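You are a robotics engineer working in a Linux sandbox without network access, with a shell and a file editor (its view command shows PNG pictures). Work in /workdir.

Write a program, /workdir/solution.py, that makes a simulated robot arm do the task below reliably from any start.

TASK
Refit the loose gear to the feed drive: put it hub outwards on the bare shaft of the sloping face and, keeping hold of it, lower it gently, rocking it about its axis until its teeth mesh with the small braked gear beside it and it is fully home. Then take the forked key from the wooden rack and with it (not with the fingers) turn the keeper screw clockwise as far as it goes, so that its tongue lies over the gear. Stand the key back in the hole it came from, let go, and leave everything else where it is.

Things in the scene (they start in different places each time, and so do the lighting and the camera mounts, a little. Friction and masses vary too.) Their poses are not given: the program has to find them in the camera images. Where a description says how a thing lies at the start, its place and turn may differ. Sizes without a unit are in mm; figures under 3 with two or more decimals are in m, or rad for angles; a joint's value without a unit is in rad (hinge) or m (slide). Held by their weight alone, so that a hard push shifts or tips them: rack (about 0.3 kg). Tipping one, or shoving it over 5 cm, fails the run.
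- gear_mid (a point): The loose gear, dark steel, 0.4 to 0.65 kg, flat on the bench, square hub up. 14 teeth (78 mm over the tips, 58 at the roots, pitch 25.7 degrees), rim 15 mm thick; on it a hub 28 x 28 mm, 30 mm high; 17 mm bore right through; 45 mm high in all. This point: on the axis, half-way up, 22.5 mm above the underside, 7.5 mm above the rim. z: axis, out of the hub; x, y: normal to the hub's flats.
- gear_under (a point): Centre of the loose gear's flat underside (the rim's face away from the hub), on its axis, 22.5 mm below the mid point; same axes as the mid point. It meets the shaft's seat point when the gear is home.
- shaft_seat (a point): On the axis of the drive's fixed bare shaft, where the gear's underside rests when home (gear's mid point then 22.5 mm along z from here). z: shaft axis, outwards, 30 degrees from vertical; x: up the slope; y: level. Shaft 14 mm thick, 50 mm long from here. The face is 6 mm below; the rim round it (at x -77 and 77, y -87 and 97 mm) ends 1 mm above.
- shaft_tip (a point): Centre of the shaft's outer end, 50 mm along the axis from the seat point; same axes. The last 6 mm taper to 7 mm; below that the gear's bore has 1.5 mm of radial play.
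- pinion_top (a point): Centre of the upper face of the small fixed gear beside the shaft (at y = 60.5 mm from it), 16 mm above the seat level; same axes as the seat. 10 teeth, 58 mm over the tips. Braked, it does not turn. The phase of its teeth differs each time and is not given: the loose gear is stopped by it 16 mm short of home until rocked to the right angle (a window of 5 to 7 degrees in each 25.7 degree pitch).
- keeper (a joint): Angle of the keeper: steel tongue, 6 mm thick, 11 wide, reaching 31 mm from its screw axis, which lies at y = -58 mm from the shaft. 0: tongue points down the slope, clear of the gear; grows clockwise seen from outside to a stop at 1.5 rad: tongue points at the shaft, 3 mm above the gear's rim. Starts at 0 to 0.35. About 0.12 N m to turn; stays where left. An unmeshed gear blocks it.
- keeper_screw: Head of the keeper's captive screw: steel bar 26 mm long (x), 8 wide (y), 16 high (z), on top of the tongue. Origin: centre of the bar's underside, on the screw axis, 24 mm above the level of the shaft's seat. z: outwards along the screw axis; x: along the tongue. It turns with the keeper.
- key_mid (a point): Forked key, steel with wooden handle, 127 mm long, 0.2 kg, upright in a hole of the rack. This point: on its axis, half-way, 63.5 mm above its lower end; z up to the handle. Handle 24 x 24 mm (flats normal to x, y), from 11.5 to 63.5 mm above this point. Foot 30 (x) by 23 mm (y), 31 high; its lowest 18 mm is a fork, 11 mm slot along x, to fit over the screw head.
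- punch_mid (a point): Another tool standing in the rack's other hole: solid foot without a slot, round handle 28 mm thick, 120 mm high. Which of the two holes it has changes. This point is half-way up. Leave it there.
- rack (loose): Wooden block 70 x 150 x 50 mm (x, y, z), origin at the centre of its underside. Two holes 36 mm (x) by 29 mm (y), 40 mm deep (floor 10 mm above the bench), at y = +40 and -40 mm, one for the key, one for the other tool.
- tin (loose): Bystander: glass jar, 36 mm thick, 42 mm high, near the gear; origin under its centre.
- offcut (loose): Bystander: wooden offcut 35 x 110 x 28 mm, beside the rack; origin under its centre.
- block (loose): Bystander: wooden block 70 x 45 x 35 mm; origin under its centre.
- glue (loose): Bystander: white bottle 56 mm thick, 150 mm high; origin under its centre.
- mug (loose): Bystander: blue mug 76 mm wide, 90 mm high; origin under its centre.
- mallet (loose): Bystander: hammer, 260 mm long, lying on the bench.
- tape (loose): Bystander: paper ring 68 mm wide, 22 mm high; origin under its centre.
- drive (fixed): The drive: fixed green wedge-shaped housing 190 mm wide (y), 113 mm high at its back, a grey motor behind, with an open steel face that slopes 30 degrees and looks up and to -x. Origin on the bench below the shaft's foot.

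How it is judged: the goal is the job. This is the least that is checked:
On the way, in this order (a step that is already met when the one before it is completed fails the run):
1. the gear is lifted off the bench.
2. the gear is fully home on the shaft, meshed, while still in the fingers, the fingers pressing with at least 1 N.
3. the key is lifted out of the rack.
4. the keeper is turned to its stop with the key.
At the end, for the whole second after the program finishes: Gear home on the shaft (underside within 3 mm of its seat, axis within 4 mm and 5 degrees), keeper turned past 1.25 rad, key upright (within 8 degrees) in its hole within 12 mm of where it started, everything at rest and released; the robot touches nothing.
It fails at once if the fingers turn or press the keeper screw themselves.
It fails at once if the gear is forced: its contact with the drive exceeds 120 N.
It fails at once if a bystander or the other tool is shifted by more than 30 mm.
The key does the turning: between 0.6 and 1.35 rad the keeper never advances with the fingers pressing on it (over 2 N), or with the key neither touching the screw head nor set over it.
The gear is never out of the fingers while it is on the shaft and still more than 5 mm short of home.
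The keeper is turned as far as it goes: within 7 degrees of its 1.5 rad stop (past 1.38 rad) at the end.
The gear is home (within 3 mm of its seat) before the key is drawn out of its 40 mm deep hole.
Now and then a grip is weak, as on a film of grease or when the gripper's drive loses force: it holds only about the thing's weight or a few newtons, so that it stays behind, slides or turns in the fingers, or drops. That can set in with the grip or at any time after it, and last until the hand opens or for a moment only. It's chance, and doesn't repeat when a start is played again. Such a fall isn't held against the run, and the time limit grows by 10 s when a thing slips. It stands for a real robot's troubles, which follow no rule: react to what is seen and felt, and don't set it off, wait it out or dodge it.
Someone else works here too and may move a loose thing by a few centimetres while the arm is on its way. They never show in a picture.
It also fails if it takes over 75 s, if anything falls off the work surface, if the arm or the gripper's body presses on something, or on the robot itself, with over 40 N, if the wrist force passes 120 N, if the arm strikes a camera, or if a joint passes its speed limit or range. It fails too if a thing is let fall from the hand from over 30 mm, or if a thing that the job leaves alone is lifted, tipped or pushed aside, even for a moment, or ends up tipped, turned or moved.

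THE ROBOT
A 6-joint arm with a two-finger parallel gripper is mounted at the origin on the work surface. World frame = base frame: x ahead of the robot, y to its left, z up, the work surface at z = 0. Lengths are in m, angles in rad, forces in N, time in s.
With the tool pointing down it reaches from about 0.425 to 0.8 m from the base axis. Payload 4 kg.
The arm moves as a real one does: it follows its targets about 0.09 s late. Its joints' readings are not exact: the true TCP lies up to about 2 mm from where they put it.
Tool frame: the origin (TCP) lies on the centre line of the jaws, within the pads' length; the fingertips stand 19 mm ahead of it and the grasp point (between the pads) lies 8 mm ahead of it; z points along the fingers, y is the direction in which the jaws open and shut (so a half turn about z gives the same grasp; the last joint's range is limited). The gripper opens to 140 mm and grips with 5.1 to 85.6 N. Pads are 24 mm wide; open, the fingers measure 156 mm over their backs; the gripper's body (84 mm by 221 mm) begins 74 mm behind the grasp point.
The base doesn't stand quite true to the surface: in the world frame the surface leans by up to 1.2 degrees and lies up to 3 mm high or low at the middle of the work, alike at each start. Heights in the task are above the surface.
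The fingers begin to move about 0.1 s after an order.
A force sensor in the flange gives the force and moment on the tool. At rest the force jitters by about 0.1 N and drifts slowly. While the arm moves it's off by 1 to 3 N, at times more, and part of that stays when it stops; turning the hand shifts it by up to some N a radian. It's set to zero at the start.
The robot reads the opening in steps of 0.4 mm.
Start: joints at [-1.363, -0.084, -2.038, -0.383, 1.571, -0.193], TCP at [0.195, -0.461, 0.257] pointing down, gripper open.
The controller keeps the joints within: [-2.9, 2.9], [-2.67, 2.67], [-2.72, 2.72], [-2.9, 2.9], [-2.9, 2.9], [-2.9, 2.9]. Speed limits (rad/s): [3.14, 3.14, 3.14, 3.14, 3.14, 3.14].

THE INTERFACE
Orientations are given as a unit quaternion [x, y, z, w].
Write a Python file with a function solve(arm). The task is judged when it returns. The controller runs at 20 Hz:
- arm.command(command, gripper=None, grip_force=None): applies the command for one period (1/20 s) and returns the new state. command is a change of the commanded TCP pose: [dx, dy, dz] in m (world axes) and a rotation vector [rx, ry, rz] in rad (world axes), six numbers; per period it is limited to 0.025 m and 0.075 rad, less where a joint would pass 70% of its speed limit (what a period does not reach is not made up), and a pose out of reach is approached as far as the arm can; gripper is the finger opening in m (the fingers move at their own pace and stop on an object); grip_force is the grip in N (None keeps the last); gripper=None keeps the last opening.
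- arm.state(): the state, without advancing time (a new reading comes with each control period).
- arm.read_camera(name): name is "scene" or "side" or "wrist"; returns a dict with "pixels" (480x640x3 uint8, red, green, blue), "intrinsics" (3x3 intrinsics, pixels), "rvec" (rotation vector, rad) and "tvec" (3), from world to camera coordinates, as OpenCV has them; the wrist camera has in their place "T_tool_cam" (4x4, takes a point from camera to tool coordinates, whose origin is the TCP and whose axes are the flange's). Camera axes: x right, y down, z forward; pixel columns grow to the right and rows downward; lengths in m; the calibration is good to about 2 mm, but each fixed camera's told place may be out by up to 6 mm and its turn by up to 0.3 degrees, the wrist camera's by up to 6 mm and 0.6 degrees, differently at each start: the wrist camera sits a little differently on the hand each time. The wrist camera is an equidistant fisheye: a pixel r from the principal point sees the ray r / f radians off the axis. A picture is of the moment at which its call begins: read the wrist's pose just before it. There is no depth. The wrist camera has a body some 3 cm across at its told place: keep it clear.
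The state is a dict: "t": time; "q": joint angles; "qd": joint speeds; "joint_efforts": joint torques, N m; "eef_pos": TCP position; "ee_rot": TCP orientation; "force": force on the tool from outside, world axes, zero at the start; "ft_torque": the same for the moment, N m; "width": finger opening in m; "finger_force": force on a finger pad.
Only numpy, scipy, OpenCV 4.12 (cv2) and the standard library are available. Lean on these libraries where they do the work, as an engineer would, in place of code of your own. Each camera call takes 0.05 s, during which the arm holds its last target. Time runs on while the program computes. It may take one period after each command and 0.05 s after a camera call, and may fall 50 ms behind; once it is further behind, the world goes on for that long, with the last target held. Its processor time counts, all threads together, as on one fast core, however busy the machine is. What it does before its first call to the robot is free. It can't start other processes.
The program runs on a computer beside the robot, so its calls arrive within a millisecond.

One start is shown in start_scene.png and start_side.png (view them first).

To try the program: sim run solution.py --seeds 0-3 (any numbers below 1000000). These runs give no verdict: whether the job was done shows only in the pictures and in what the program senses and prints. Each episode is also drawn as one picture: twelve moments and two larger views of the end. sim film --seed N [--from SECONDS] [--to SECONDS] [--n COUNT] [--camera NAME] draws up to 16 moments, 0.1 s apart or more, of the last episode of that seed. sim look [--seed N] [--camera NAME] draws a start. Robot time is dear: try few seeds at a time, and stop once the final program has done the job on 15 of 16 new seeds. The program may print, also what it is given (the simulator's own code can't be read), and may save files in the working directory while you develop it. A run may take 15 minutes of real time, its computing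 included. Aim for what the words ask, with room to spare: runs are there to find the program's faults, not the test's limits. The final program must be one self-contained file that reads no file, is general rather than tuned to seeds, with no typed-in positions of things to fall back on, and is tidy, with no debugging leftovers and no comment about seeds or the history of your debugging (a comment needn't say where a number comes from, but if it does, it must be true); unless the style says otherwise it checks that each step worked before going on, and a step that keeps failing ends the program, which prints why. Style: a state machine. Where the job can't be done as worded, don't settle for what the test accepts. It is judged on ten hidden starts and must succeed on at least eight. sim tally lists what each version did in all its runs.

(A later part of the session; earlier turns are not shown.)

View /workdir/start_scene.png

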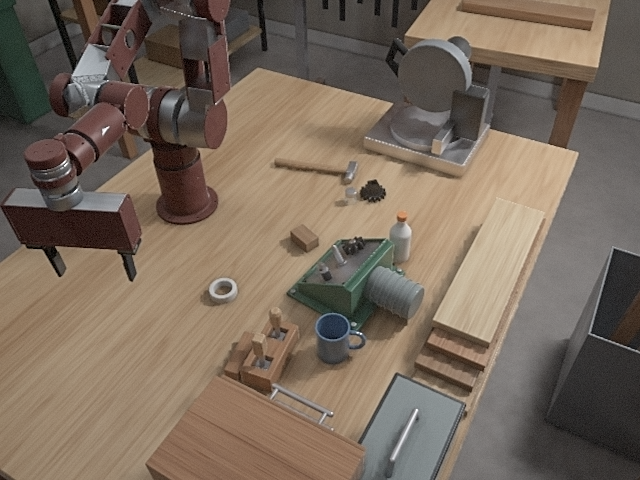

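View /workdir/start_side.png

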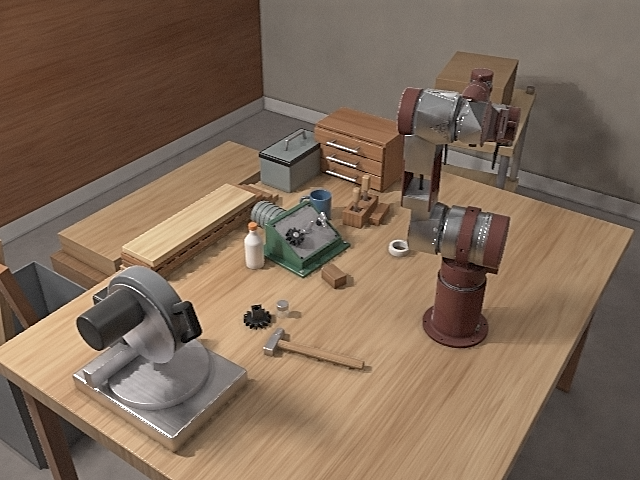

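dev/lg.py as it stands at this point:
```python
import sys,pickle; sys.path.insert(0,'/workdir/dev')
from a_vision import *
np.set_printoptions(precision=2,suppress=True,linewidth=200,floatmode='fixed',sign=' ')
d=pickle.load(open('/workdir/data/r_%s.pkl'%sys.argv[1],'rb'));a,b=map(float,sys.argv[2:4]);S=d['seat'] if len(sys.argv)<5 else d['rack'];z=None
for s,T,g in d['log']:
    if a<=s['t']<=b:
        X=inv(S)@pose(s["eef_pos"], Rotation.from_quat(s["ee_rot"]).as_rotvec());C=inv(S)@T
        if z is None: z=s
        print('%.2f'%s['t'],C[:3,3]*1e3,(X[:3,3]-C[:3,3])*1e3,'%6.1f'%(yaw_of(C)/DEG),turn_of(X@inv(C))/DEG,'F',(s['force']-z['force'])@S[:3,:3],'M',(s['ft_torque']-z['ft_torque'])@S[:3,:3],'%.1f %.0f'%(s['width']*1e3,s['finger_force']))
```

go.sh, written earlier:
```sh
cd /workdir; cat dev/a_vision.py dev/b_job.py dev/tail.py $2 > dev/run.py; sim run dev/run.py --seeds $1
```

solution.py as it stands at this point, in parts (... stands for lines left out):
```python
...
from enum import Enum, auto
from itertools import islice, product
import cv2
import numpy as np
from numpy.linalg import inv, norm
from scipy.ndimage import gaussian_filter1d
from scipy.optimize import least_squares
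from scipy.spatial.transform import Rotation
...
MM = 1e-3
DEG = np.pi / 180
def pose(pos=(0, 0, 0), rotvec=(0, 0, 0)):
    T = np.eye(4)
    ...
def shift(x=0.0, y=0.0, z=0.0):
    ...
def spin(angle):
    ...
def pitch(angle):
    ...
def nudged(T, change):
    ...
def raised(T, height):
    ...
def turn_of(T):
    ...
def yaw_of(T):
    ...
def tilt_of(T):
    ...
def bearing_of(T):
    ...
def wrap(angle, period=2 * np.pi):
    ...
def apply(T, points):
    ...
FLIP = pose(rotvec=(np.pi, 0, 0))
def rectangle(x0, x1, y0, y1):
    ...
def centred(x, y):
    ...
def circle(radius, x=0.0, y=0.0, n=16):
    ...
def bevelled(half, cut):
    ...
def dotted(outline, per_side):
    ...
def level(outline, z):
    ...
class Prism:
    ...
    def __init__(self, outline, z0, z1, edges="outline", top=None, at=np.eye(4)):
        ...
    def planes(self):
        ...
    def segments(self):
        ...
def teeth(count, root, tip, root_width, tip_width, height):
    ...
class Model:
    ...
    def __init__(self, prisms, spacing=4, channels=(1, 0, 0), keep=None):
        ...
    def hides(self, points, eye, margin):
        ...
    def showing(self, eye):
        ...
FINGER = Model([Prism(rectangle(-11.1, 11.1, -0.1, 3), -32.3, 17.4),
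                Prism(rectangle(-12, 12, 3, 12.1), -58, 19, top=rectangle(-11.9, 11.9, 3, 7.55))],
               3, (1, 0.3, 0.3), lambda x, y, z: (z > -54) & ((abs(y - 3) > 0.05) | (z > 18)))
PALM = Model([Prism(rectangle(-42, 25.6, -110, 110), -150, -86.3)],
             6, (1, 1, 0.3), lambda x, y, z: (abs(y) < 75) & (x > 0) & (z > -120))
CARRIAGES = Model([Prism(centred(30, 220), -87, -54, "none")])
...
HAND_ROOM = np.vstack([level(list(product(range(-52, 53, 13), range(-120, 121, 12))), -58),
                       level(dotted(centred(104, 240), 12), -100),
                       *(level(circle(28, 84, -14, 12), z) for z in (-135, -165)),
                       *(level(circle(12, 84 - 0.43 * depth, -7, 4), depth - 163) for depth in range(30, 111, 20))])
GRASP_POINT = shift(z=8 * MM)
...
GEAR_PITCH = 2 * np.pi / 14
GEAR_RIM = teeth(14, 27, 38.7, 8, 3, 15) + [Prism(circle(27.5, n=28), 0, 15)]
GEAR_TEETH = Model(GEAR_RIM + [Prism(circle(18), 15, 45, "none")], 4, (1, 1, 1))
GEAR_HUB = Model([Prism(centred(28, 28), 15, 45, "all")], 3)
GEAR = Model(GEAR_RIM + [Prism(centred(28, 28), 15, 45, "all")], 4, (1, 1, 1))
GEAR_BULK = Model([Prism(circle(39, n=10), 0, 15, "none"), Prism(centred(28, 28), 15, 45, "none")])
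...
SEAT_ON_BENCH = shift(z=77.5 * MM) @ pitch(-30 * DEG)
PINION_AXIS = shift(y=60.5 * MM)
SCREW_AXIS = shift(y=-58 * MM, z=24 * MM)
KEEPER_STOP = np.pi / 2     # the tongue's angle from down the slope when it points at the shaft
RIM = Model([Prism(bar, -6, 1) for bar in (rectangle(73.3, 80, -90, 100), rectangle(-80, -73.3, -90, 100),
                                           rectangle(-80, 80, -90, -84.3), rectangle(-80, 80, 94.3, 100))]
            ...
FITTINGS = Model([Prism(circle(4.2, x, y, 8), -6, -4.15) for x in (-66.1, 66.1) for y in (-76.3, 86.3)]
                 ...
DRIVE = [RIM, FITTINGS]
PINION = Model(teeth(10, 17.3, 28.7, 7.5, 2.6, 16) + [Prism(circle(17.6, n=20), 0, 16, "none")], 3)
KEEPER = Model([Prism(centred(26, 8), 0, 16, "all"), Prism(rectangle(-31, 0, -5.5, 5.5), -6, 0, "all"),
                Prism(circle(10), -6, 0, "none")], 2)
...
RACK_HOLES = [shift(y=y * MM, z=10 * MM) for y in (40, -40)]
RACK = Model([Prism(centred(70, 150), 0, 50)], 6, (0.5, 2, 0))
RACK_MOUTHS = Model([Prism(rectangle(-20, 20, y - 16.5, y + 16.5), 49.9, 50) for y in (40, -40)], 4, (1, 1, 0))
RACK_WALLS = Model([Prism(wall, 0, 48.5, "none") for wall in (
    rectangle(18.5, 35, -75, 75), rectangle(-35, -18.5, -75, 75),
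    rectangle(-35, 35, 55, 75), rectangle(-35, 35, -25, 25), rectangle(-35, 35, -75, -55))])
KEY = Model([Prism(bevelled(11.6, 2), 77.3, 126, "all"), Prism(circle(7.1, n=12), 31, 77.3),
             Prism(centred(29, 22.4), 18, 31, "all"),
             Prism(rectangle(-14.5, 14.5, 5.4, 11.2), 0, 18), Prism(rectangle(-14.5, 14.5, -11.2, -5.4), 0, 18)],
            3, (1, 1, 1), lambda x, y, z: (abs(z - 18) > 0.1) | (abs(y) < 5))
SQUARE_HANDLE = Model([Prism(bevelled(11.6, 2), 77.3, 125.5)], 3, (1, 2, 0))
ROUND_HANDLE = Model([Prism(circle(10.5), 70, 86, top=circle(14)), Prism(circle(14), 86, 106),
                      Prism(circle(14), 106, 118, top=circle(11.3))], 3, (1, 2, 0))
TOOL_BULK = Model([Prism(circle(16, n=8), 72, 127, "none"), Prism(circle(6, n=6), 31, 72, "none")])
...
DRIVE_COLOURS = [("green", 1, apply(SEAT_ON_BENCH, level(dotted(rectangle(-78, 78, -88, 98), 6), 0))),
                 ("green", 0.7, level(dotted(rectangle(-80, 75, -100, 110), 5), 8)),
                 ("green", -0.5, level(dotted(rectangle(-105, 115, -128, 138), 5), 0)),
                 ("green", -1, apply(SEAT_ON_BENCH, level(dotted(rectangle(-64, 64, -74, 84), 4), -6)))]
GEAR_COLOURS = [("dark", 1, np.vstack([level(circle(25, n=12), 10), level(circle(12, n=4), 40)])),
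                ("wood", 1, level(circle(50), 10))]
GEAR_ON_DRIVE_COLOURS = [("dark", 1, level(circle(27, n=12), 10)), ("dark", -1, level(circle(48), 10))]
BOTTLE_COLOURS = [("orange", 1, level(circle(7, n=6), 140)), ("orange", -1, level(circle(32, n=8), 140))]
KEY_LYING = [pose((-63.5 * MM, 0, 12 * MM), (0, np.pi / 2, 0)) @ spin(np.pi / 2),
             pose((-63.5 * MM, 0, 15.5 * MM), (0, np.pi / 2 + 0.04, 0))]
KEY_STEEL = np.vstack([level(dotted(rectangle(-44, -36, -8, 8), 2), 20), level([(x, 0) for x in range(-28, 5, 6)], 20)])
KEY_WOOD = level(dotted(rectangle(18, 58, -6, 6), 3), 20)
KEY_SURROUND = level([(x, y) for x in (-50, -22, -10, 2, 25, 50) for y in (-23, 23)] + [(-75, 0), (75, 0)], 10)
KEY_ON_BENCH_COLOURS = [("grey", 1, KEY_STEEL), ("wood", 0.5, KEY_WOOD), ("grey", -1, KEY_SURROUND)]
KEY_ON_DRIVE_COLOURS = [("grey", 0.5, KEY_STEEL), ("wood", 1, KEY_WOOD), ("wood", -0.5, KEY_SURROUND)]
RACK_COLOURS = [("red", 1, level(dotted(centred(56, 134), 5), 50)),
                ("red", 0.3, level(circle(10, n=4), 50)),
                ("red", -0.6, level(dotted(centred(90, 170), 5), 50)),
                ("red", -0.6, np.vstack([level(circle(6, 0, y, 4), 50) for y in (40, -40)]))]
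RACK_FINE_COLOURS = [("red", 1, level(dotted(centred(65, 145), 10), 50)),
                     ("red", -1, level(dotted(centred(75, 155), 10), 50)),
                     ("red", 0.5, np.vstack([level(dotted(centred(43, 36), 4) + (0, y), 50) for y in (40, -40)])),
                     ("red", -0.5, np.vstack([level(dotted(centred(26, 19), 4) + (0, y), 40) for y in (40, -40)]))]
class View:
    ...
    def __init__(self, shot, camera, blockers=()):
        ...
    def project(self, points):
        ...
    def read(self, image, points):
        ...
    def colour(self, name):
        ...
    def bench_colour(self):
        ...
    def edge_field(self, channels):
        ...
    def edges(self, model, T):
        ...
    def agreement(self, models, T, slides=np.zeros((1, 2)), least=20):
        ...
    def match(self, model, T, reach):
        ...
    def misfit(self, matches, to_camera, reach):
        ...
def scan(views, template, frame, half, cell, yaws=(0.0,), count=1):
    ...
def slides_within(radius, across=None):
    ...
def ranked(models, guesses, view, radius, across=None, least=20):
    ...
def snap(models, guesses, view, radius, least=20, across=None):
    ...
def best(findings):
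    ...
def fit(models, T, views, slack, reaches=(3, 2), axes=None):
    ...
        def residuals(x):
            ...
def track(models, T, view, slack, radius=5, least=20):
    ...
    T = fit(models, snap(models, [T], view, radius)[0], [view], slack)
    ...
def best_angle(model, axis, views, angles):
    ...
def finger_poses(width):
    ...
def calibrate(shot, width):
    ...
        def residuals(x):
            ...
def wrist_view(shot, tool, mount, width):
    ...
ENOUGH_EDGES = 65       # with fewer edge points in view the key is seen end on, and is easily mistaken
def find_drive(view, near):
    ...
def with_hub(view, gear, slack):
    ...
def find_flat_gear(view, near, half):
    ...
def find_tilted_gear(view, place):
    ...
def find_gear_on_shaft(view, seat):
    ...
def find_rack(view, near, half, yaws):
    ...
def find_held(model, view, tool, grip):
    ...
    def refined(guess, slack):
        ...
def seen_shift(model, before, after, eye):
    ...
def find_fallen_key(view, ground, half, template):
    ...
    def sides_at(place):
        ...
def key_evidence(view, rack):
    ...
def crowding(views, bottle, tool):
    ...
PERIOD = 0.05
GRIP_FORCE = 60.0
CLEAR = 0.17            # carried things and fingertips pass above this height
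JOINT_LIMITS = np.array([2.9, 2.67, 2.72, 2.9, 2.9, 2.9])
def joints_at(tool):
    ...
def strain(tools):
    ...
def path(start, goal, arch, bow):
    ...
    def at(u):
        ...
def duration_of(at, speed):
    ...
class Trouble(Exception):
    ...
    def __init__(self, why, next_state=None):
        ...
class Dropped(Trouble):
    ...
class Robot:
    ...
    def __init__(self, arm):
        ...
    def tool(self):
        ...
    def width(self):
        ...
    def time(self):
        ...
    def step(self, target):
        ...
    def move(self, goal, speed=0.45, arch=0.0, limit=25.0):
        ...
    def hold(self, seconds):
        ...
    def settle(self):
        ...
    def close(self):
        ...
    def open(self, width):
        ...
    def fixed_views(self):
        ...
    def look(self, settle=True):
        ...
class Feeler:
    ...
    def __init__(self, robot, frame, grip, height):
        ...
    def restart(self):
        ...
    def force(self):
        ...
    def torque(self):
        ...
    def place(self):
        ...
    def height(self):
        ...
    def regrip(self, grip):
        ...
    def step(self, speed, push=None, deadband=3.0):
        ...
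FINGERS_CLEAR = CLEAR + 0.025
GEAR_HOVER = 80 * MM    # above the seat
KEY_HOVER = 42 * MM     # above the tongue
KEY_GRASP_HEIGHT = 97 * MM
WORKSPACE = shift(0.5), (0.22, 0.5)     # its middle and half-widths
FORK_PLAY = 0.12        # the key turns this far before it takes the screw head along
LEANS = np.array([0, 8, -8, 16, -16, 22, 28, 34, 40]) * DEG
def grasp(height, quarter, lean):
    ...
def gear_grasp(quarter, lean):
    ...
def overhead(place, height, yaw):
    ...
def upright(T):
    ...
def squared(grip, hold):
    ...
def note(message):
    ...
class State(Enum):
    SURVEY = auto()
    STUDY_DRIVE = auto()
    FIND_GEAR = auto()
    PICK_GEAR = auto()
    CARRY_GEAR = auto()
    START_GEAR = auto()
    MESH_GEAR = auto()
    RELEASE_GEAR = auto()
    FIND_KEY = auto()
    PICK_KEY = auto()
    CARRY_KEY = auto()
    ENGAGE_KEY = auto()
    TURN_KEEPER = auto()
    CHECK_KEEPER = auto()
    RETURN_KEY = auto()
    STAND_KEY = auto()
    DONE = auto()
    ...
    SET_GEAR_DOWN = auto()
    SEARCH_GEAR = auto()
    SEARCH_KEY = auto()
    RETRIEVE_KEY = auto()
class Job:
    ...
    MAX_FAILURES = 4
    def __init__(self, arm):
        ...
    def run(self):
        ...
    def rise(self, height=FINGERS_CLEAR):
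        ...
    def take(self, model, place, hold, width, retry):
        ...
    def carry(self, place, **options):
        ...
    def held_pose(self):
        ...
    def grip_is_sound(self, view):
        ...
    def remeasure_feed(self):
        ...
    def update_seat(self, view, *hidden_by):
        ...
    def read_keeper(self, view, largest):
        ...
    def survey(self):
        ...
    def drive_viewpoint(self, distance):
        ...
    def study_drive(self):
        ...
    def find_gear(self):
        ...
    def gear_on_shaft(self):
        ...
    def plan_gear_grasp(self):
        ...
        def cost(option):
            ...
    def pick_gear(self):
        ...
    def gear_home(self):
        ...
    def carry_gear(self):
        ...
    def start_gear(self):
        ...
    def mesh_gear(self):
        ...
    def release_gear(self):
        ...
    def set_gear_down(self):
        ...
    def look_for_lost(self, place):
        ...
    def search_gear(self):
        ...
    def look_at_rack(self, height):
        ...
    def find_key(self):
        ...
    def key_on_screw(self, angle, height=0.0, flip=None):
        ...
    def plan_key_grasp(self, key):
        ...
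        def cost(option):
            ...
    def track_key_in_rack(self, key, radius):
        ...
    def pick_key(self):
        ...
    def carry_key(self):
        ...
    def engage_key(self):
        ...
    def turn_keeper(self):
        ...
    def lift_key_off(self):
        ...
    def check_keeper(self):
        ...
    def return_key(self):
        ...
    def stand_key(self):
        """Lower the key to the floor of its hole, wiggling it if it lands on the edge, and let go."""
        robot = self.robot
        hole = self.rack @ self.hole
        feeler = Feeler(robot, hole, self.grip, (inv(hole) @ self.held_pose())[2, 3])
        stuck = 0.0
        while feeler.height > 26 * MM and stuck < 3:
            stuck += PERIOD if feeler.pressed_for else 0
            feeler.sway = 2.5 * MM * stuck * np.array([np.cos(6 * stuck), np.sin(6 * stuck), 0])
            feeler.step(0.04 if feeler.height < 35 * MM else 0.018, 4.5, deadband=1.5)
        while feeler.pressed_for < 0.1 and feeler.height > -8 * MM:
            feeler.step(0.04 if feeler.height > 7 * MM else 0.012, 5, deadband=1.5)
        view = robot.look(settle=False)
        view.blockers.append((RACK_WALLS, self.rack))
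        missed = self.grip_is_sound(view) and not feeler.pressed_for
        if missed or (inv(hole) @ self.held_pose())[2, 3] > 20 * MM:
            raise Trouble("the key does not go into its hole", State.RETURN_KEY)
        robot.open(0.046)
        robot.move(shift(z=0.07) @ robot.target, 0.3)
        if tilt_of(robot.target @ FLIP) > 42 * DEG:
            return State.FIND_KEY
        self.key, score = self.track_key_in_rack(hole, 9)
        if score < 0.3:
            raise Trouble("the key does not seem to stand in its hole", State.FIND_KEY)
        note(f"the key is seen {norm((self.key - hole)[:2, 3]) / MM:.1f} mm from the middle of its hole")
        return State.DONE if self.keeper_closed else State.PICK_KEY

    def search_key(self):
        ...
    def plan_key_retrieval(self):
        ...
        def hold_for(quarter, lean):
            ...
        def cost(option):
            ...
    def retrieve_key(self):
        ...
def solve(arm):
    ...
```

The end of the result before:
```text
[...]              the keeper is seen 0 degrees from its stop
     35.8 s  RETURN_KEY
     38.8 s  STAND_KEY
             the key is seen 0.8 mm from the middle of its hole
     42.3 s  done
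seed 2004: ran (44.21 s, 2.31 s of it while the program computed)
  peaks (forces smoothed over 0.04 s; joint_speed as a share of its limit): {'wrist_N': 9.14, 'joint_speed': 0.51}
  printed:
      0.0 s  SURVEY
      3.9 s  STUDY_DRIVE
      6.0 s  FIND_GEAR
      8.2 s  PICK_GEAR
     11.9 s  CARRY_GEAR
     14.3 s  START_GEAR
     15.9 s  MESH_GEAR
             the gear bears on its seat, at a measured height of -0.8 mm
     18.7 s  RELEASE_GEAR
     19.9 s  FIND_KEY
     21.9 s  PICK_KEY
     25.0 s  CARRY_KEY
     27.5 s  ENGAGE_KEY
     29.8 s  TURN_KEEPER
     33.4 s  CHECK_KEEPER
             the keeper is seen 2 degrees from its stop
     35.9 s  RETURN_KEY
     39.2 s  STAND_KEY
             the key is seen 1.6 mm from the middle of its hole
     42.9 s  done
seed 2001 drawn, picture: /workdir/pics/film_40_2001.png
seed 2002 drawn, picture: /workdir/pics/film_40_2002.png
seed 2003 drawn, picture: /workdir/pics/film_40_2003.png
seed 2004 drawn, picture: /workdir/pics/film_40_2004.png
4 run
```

```bash
cd /workdir; bash dev/go.sh 2002 | cut -c1-200 | tee /tmp/o.txt | sed -n '/FIND_KEY/,$p' | head -50; K=$(grep '^    rec' /tmp/o.txt | awk '{print $2}'); echo $K; python3 dev/lg.py $K 40 43.4 rack
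```

View /workdir/pics/film_40_2002.png

```text
     17.9 s  FIND_KEY
            # rack 0.734 [518.86 373.03  -1.64] -13.892 0.007
            # evidence -0.507
     19.9 s  PICK_KEY
            # plan 0 0.0 0
            # key 0.645 [-0.29  0.22  0.03] [-0.3  -0.29  0.57]
            # key 0.681 [-0.5   0.33 -0.06] [-0.48 -0.38  0.77]
            # closed 0.024 60.0
            # held 0.6 [-1.19  0.    1.42] 0.475 shift 0.526 60.0 23.595
     23.1 s  CARRY_KEY
            # held 0.58 [-1.4   0.    0.23] 0.619 shift 1.158 60.0 23.595
            # seat 0.724 [ 0.19 -0.26 -1.61]
     26.3 s  ENGAGE_KEY
            # engaged [0.52 0.47 1.19] [0.   0.   0.65] [-1.24 -1.1   8.8 ] 0.0
            # held 0.408 [-1.73  0.    0.65] 0.5 shift 1.224 60.005 23.595
     28.5 s  TURN_KEEPER
            # turned 1.748 1.722 0.461 0.119 [ 0.84  1.32 -2.11] [0.   0.   3.19] True
     31.9 s  CHECK_KEEPER
            # held 0.54 [-1.35  0.   -0.48] 0.729 shift 1.471 60.0 23.595
            # held 0.507 [-1.86  0.    0.95] 1.075 shift 1.449 59.999 23.595
            # seat 0.68 [ 0.16 -0.61  0.55]
            # keeper 1.6 0.453
             the keeper is seen 2 degrees from its stop
     34.3 s  RETURN_KEY
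            # held 0.431 [-1.64  0.    0.83] 0.745 shift 1.161 60.0 23.595
            # rack 0.751 [ 0.11 -0.17 -0.06]
            # held 0.588 [-1.22  0.    1.93] 0.363 shift 0.468 60.0 23.595
     38.1 s  STAND_KEY
            # stood [ 1.21  1.32 -1.31] [ 0.    0.   -2.78] [-0.99 -1.01  8.75] 0.0
            # held 0.0 [-1.22  0.    1.93] 0.363 shift 0.468 60.003 23.595
            # key 0.684 [ 0.98  0.83 -0.33] [-0.26 -0.16  0.44]
             the key is seen 1.3 mm from the middle of its hole
     41.7 s  done
    rec 5729
seed 2002 drawn, picture: /workdir/pics/film_41_2002.png
1 run
5729
40.03 [  1.23 -40.00 120.73] [-0.22  0.15  0.44]   -0.0 [-0.02  0.06  0.01] F [ 0.00  0.00  0.00] M [ 0.00  0.00  0.00] 23.6 60
40.08 [  1.23 -40.00 120.13] [-0.50 -0.13 -0.77]   -0.0 [-0.07  0.12  0.01] F [ 0.05 -1.03  0.07] M [-0.04  0.04 -0.00] 23.6 60
40.13 [  1.23 -40.00 119.53] [-0.62 -0.21 -1.05]   -0.0 [-0.08  0.14  0.01] F [-0.43 -0.51 -0.26] M [-0.04  0.04  0.00] 23.6 60
40.18 [  1.23 -40.00 118.93] [-0.38  0.08 -0.50]   -0.0 [-0.04  0.08  0.02] F [-0.36 -0.39  0.30] M [-0.02  0.02  0.00] 23.6 60
40.23 [  1.23 -40.00 118.33] [-0.02  0.32  0.12]   -0.0 [ 0.01  0.01  0.02] F [-0.29 -0.18 -0.23] M [ 0.00  0.03  0.00] 23.6 60
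40.28 [  1.23 -40.00 117.73] [ 0.09  0.34  0.30]   -0.0 [ 0.02 -0.00  0.01] F [-0.30 -0.22 -0.12] M [-0.01  0.02 -0.01] 23.6 60
40.33 [  1.23 -40.00 117.13] [-0.04  0.29  0.16]   -0.0 [ 0.01  0.02  0.01] F [-0.43 -0.02 -0.26] M [-0.01  0.04 -0.01] 23.6 60
40.38 [  1.23 -40.00 116.53] [-0.19  0.22 -0.03]   -0.0 [-0.00  0.04  0.02] F [-0.78 -0.55 -0.11] M [-0.02  0.05 -0.00] 23.6 60
40.43 [  1.23 -40.00 115.93] [-0.21  0.14 -0.14]   -0.0 [-0.01  0.05  0.01] F [-0.81 -0.64 -0.45] M [-0.03  0.03 -0.01] 23.6 60
40.48 [  1.23 -40.00 115.33] [ 0.10  0.40  0.40]   -0.0 [ 0.03 -0.01  0.02] F [-0.60 -0.71  0.57] M [-0.05  0.02 -0.01] 23.6 60
40.53 [  1.23 -40.00 114.73] [ 0.40  0.67  0.94]   -0.0 [ 0.08 -0.08  0.02] F [-0.95 -1.15  3.24] M [-0.17  0.19 -0.01] 23.6 60
40.58 [  1.23 -40.00 114.13] [ 0.73  0.93  1.50]   -0.0 [ 0.13 -0.13  0.02] F [-1.47 -1.23  6.59] M [-0.28  0.31 -0.01] 23.6 60
40.63 [  1.23 -40.00 114.11] [ 0.90  1.04  1.50]   -0.0 [ 0.15 -0.16  0.02] F [-1.66 -1.52  8.04] M [-0.35  0.38 -0.01] 23.6 60
40.73 [  1.23 -40.00 114.14] [ 0.91  1.06  1.47]   -0.0 [ 0.15 -0.17  0.02] F [-1.76 -1.68  8.47] M [-0.37  0.40 -0.02] 23.6 60
40.78 [  1.23 -40.00 114.14] [ 0.91  1.06  1.47]   -0.0 [ 0.15 -0.17  0.02] F [-1.59 -1.65  8.35] M [-0.37  0.41 -0.01] 23.6 60
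40.83 [  1.23 -40.00 114.14] [ 0.48  0.73  0.69]   -0.0 [ 0.09 -0.08  0.02] F [-0.45  0.47  2.69] M [-0.01  0.02 -0.01] 28.7 0
40.88 [  1.23 -40.00 114.14] [-0.17  0.14 -0.51]   -0.0 [-0.00  0.03  0.01] F [-0.88 -0.03  0.42] M [-0.04  0.08 -0.01] 37.4 0
40.93 [  1.23 -40.00 114.14] [-0.29  0.12 -0.67]   -0.0 [-0.01  0.04  0.02] F [-0.66 -0.36  1.07] M [-0.03  0.05 -0.01] 43.2 0
40.98 [  1.23 -40.00 114.14] [-0.19  0.23 -0.47]   -0.0 [ 0.01  0.03  0.02] F [-0.36 -0.27  1.79] M [ 0.01  0.02 -0.01] 45.0 0
41.03 [  1.23 -40.00 115.77] [-0.66 -0.28 -2.37]   -0.0 [-0.09  0.14  0.01] F [ 0.26  0.58  1.30] M [ 0.03 -0.01  0.00] 45.7 0
41.08 [  1.23 -40.00 120.24] [-2.00 -1.46 -6.22]   -0.0 [-0.30  0.41 -0.00] F [-1.12  0.20 -0.72] M [-0.04  0.06 -0.00] 45.7 0
41.13 [  1.23 -40.01 126.92] [-2.62 -1.77 -8.33]   -0.0 [-0.38  0.52  0.01] F [-0.78 -0.79 -1.26] M [-0.05  0.08  0.00] 46.1 0
41.18 [  1.23 -40.02 135.18] [-1.98 -1.17 -8.07]   -0.0 [-0.28  0.39  0.02] F [-0.34  0.37  0.81] M [ 0.01  0.05 -0.01] 46.1 0
41.23 [  1.23 -40.02 144.38] [-1.11 -0.63 -7.23]   -0.0 [-0.16  0.24  0.01] F [-0.11 -0.55  2.12] M [ 0.00  0.01  0.00] 46.1 0
41.28 [  1.22 -40.03 153.90] [-0.75 -0.29 -6.62]   -0.0 [-0.10  0.15  0.01] F [-0.56 -1.13  1.78] M [-0.01  0.03 -0.01] 46.1 0
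41.33 [  1.22 -40.04 163.10] [-0.63 -0.04 -5.94]   -0.0 [-0.05  0.10  0.02] F [-1.14 -1.96  1.90] M [ 0.00  0.06 -0.01] 46.1 0
41.38 [  1.22 -40.04 171.36] [-0.36  0.12 -4.86]   -0.0 [-0.00  0.04  0.02] F [ 0.72 -0.58  1.79] M [-0.00  0.05  0.00] 46.1 0
41.43 [  1.22 -40.05 178.04] [-0.02  0.32 -3.35]   -0.0 [ 0.06 -0.04  0.02] F [-2.02 -0.03  1.49] M [-0.02  0.05 -0.00] 46.1 0
41.48 [  1.22 -40.05 182.51] [ 0.23  0.63 -1.49]   -0.0 [ 0.12 -0.12  0.02] F [-1.23  0.23  2.45] M [-0.01  0.06  0.00] 46.1 0
41.53 [  1.22 -40.05 184.14] [ 0.48  0.87  0.61]   -0.0 [ 0.17 -0.18  0.03] F [-0.82  0.55  4.29] M [ 0.00  0.04 -0.00] 46.1 0
41.58 [  1.22 -40.05 184.14] [ 0.39  0.67  1.15]   -0.0 [ 0.14 -0.14  0.02] F [-0.60 -0.06  3.04] M [ 0.01  0.03 -0.00] 46.1 0
41.63 [  1.22 -40.05 184.14] [-0.41 -0.07 -0.49]   -0.0 [-0.02  0.05  0.01] F [-0.44 -0.68  0.48] M [-0.04  0.06 -0.00] 46.1 0
41.68 [  1.22 -40.05 184.14] [-0.82 -0.28 -1.28]   -0.0 [-0.08  0.14  0.02] F [-0.58 -0.41  0.66] M [-0.01  0.06  0.00] 46.1 0
```

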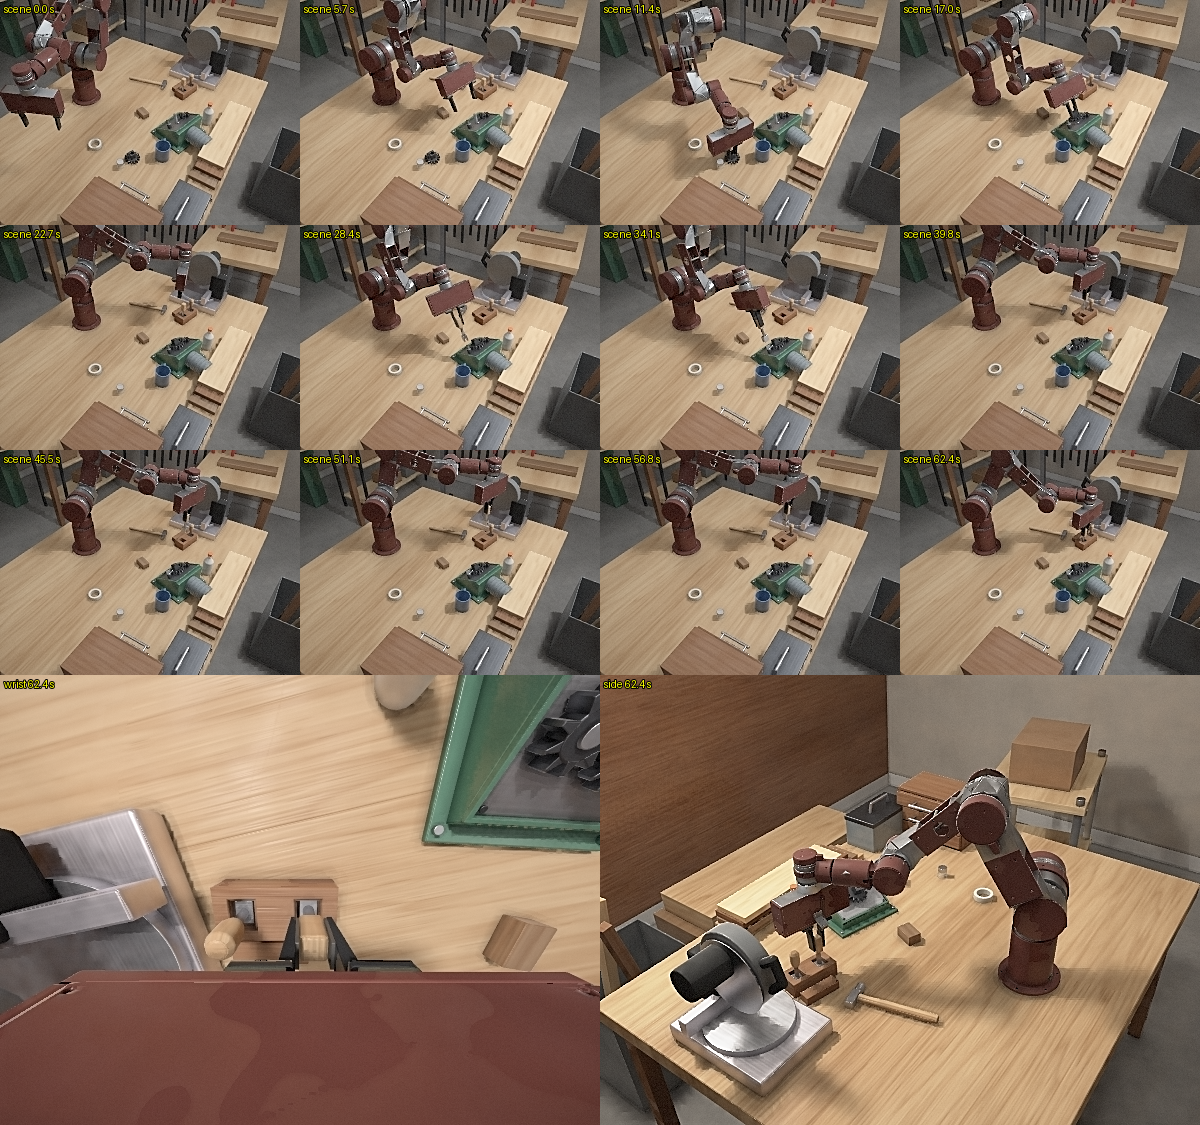

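```bash
cd /workdir; python3 - <<'EOF'
import cv2,pickle,numpy as np
im=cv2.imread('pics/film_40_2002.png')[675:1125,:600]; im=cv2.resize(im,(640,480))
d=pickle.load(open('data/r_5729.pkl','rb'))
c=d['shots'][-2][2]['pixels'][...,::-1]
f=lambda x:cv2.resize(x[190:340,240:420],None,fx=4,fy=4,interpolation=cv2.INTER_CUBIC)
cv2.imwrite('pics/m2.png',np.hstack([f(im),f(c)]))
EOF
```

View /workdir/pics/m2.png

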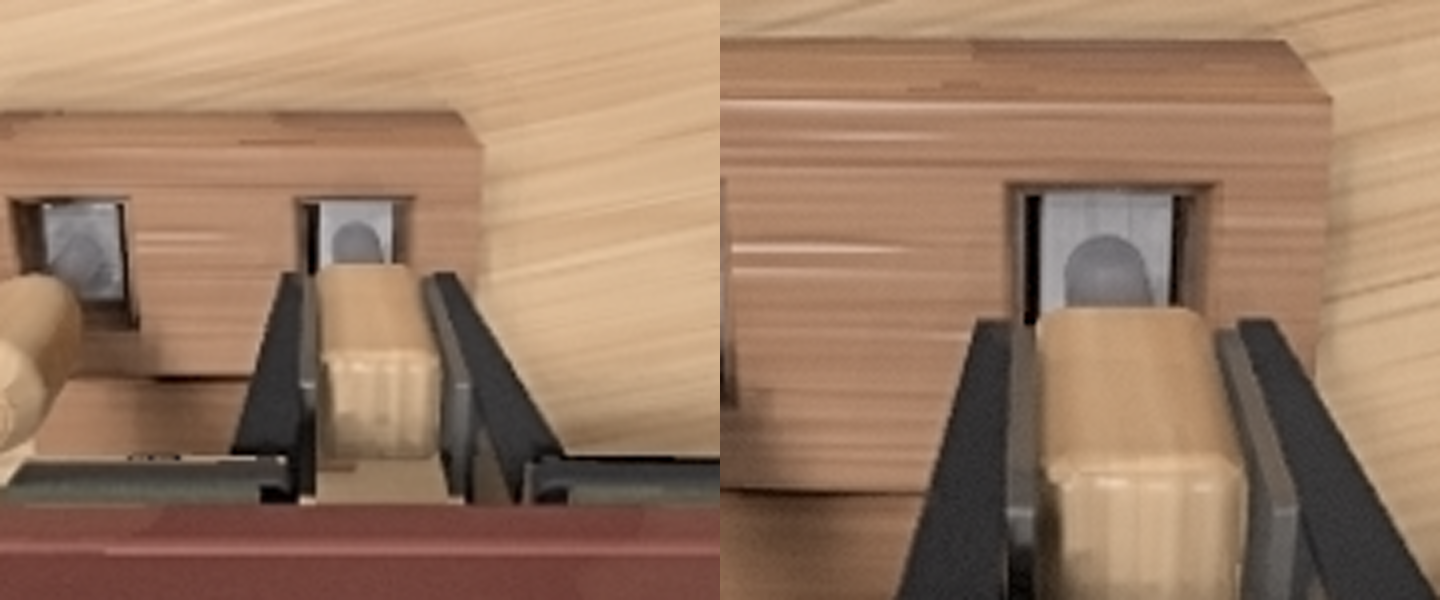

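```bash
cd /workdir; cat > dev/t12.py <<'EOF'
import pickle
exec(open('solution.py').read())
np.set_printoptions(precision=2,suppress=True,linewidth=200)
d=pickle.load(open('data/r_5729.pkl','rb'))
ref=d['shots'][-1][2]; f41=cv2.imread('pics/film_41_2002.png')[675:1125,:600]
s=cv2.SIFT_create(contrastThreshold=.01);k1,d1=s.detectAndCompute(f41,None);k2,d2=s.detectAndCompute(ref['pixels'][...,::-1].copy(),None)
m=[a for a,b in cv2.BFMatcher().knnMatch(d1,d2,k=2) if a.distance<.7*b.distance]
p=np.array([k1[a.queryIdx].pt for a in m]);q=np.array([k2[a.trainIdx].pt for a in m])
c=np.array([299.5,224.5]);K=ref['intrinsics'];print(K)
r1=norm(p-c,axis=1);r2=norm(q-K[:2,2],axis=1)
for a in np.argsort(r1): print(round(r1[a],1),round(r2[a],1),round(r1[a]/np.tan(r2[a]/K[0,0]),1),round(r1[a]/r2[a],3),end=' | ')
EOF
python3 dev/t12.py
```

```text
[[371.65   0.   319.84]
 [  0.   371.65 238.26]
 [  0.     0.     1.  ]]
5.9 11.5 188.5 0.507 | 8.6 16.0 201.0 0.541 | 9.5 17.5 202.0 0.544 | 10.3 18.1 211.9 0.571 | 18.2 31.4 214.9 0.58 | 19.5 39.0 185.3 0.5 | 19.9 34.8 211.7 0.571 | 21.3 38.6 203.9 0.551 | 21.3 37.6 209.5 0.566 | 26.4 47.4 205.7 0.556 | 26.4 47.4 205.7 0.556 | 28.6 52.0 202.8 0.549 | 29.5 55.7 195.3 0.53 | 32.6 59.2 202.9 0.551 | 32.9 61.0 198.2 0.538 | 33.9 62.7 198.9 0.54 | 34.7 62.8 203.3 0.552 | 35.4 66.5 195.8 0.533 | 36.6 67.6 198.7 0.541 | 37.4 71.1 193.0 0.526 | 37.6 69.7 198.1 0.539 | 41.4 74.9 202.7 0.553 | 43.3 79.2 200.1 0.547 | 44.8 84.5 193.8 0.531 | 46.3 84.5 200.1 0.548 | 47.3 85.7 201.7 0.552 | 47.7 88.5 196.6 0.539 | 48.3 86.8 203.0 0.556 | 50.0 91.0 200.0 0.549 | 50.4 92.7 198.0 0.544 | 55.2 100.9 198.1 0.546 | 55.2 100.9 198.1 0.546 | 60.9 111.0 197.7 0.548 | 61.0 106.3 207.4 0.574 | 64.7 116.7 199.2 0.554 | 64.8 117.7 197.7 0.551 | 64.8 113.6 205.5 0.571 | 66.2 118.4 200.8 0.559 | 67.7 121.6 199.6 0.557 | 68.6 122.2 201.1 0.561 | 68.6 122.2 201.1 0.561 | 71.4 128.1 198.7 0.557 | 71.4 128.1 198.7 0.557 | 74.6 133.2 199.1 0.56 | 77.2 137.1 199.7 0.563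 | 77.6 138.8 198.0 0.559 | 77.6 135.9 202.7 0.571 | 79.8 139.9 201.9 0.571 | 79.9 142.2 198.4 0.562 | 84.5 146.1 203.8 0.578 | 87.0 153.1 199.2 0.568 | 90.0 136.9 233.2 0.658 | 90.6 157.5 200.7 0.575 | 92.2 162.6 197.1 0.567 | 92.8 162.2 199.1 0.573 | 92.9 89.2 379.7 1.042 | 94.4 163.8 200.1 0.576 | 95.7 167.1 198.3 0.573 | 98.6 171.4 198.4 0.575 | 105.6 179.8 200.9 0.587 | 110.2 187.5 199.6 0.588 | 111.5 189.5 199.3 0.588 | 111.9 191.6 197.5 0.584 | 115.1 195.3 198.4 0.589 | 118.2 197.1 201.6 0.6 | 123.2 195.3 212.5 0.631 | 124.3 208.5 197.9 0.596 | 124.4 206.3 200.6 0.603 | 125.0 207.6 199.9 0.602 | 125.7 69.4 665.8 1.812 | 126.9 211.0 198.9 0.601 | 136.1 227.1 194.4 0.599 | 138.2 225.6 199.0 0.613 | 140.2 228.4 198.6 0.614 | 144.9 233.2 199.7 0.621 | 145.6 235.7 197.9 0.618 | 147.7 235.5 201.1 0.627 | 149.2 239.0 199.1 0.624 | 151.5 242.1 198.7 0.626 | 151.6 242.6 198.2 0.625 | 160.4 252.2 199.0 0.636 | 161.3 253.8 198.2 0.635 | 161.6 254.3 198.2 0.636 | 166.6 254.3 204.1 0.655 | 166.7 87.6 693.7 1.902 | 168.3 260.4 199.5 0.646 | 169.5 262.5 198.6 0.646 | 171.1 272.7 189.7 0.627 | 171.6 264.9 198.6 0.648 | 174.0 266.7 199.3 0.652 | 175.9 285.9 181.6 0.615 | 176.2 268.7 199.7 0.656 | 187.6 281.1 198.9 0.668 | 189.2 282.1 199.4 0.671 | 204.4 275.3 223.6 0.743 | 205.9 297.0 200.3 0.693 | 206.9 296.4 201.9 0.698 | 209.7 304.4 196.0 0.689 | 211.8 286.7 217.8 0.739 | 218.4 306.7 201.7 0.712 | 221.4 286.7 227.6 0.772 | 226.2 286.7 232.6 0.789 | 228.3 106.1 777.6 2.151 | 238.0 325.7 198.2 0.731 |
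```

```bash
cd /workdir; cat > dev/t12.py <<'EOF'
import pickle
exec(open('solution.py').read())
np.set_printoptions(precision=2,suppress=True,linewidth=200)
d=pickle.load(open('data/r_5729.pkl','rb'))
n,s,ref=d['shots'][-2];K=ref['intrinsics']
f=cv2.imread('pics/film_40_2002.png')[675:1125,:600]
u,v=np.meshgrid(np.arange(640)-K[0,2],np.arange(480)-K[1,2]);r=np.hypot(u,v)+1e-6;k=199.2*np.tan(r/K[0,0])/r
im=cv2.remap(f,np.float32(299.5+u*k),np.float32(224.5+v*k),cv2.INTER_CUBIC)
g=lambda x:cv2.resize(x[180:380,250:450],None,fx=4,fy=4,interpolation=cv2.INTER_CUBIC)
cv2.imwrite('pics/m2.png',np.hstack([g(im),g(ref['pixels'][...,::-1])]))
tool=pose(s["eef_pos"], Rotation.from_quat(s["ee_rot"]).as_rotvec())
for px in (im[...,::-1].copy(),ref['pixels']):
    sh=dict(ref,pixels=px); mount,sc=calibrate(sh,s['width'])
    view=wrist_view(sh,tool,d['mount'],s['width'])
    rack,score=track([RACK,RACK_MOUTHS],d['rack'],view,(8,8,15,.2,.2,1),12)
    rack,score=track([RACK,RACK_MOUTHS],rack,view,(8,8,15,.2,.2,1),3)
    print(sc,(mount-d['mount'])[:3,3]*1e3,score,(inv(d['rack'])@rack)[:3,3]*1e3)
EOF
python3 dev/t12.py
```

View /workdir/pics/m2.png

```text
0.7186359855061026 [-1.17  0.38  1.06] 0.5313482800045529 [-1.36  2.17 -0.02]
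0.7398131932473744 [-0.73  0.49  0.66] 0.5478839111328125 [-1.02  0.98 -1.41]
```

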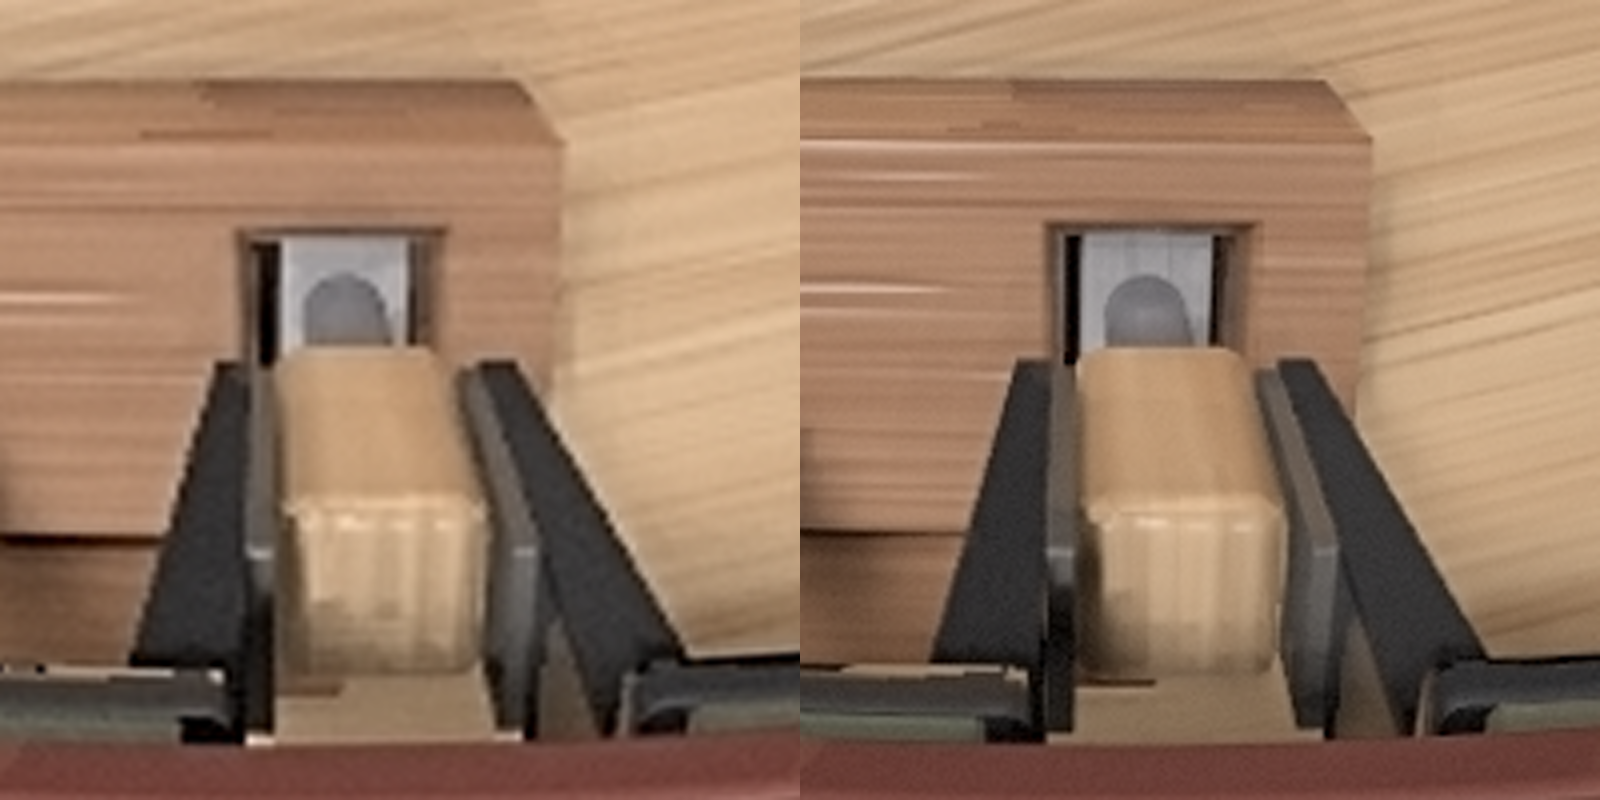

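```bash
cd /workdir; head -24 /tmp/o.txt; python3 - <<'EOF'
s=open('solution.py').read()
s=s.replace("        if missed or (inv","        print(missed,feeler.pressed_for,feeler.height,feeler.command,feeler.force,stuck,(inv(hole)@self.held_pose())[:3,3],self.rack[:3,3],(self.grip@self.hold)[:3,3],turn_of(self.grip@self.hold),len(view.edges(KEY,self.held_pose())[0]))\n        if missed or (inv")
open('dev/run2.py','w').write(s)
EOF
sim run dev/run2.py --seeds 2002
```

```text
seed 2002: ran (43.03 s, 0.68 s of it while the program computed)
  peaks (forces smoothed over 0.04 s; joint_speed as a share of its limit): {'wrist_N': 8.91, 'joint_speed': 0.54}
  printed:
      0.0 s  SURVEY
      2.9 s  STUDY_DRIVE
            # keeper 0.4 0.303
            # drive 0.645 [618.34  30.21  78.49] [-15.78  -1.11] -15.908 9.0 0.336
      4.9 s  FIND_GEAR
            # gear 0.461 [ 514.11 -250.61   -0.95] 0.202 [-0.89 -5.61]
      6.7 s  PICK_GEAR
            # plan (3, 0.0)
            # gear 0.513 [ 514.7  -249.72   -1.86] 0.278
            # gear 0.515 [ 514.71 -249.47   -1.82] 0.09
            # closed 0.028 59.988
            # held 0.532 [-0.59  0.    1.52] -0.109 shift 0.388 59.981 27.588
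     10.0 s  CARRY_GEAR
            # held 0.476 [-0.81  0.    1.2 ] 0.287 shift 0.409 59.982 27.588
            # seat 0.696 [-0.17  0.47  0.75]
     12.5 s  START_GEAR
     14.2 s  MESH_GEAR
            # home [ 0.79 -1.21  0.24] [ 0.    0.   -0.91] [-0.72  1.85 10.25] 0.525 2.0
            # held 0.398 [-0.61  0.    1.39] -0.155 shift 0.271 59.985 27.588
             the gear bears on its seat, at a measured height of 0.2 mm
     16.8 s  RELEASE_GEAR
seed 2002: ran (43.26 s, 0.86 s of it while the program computed)
  peaks (forces smoothed over 0.04 s; joint_speed as a share of its limit): {'wrist_N': 8.91, 'joint_speed': 0.54}
  printed:
      0.0 s  SURVEY
      2.9 s  STUDY_DRIVE
      4.9 s  FIND_GEAR
      6.7 s  PICK_GEAR
     10.0 s  CARRY_GEAR
     12.4 s  START_GEAR
     14.1 s  MESH_GEAR
             the gear bears on its seat, at a measured height of 0.3 mm
     16.7 s  RELEASE_GEAR
     17.9 s  FIND_KEY
     19.9 s  PICK_KEY
     23.1 s  CARRY_KEY
     26.3 s  ENGAGE_KEY
     28.6 s  TURN_KEEPER
     32.0 s  CHECK_KEEPER
             the keeper is seen 2 degrees from its stop
     34.4 s  RETURN_KEY
     38.4 s  STAND_KEY
    False 0.1 -0.0013810506772534703 [-4.98071354e-06  0.00000000e+00 -2.87141147e-03] [-1.70444657 -0.28955119  8.76060444] 0.0 [ 0.00122596  0.0013243  -0.00138105] [ 0.51900044  0.37280943 -0.00172587] [-0.00149169  0.          0.00207718] [7.11673118e-34 9.04965314e-03 1.96634957e-35] 60
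             the key is seen 1.5 mm from the middle of its hole
     41.9 s  done
seed 2002 drawn, picture: /workdir/pics/film_42_2002.png
1 run
```

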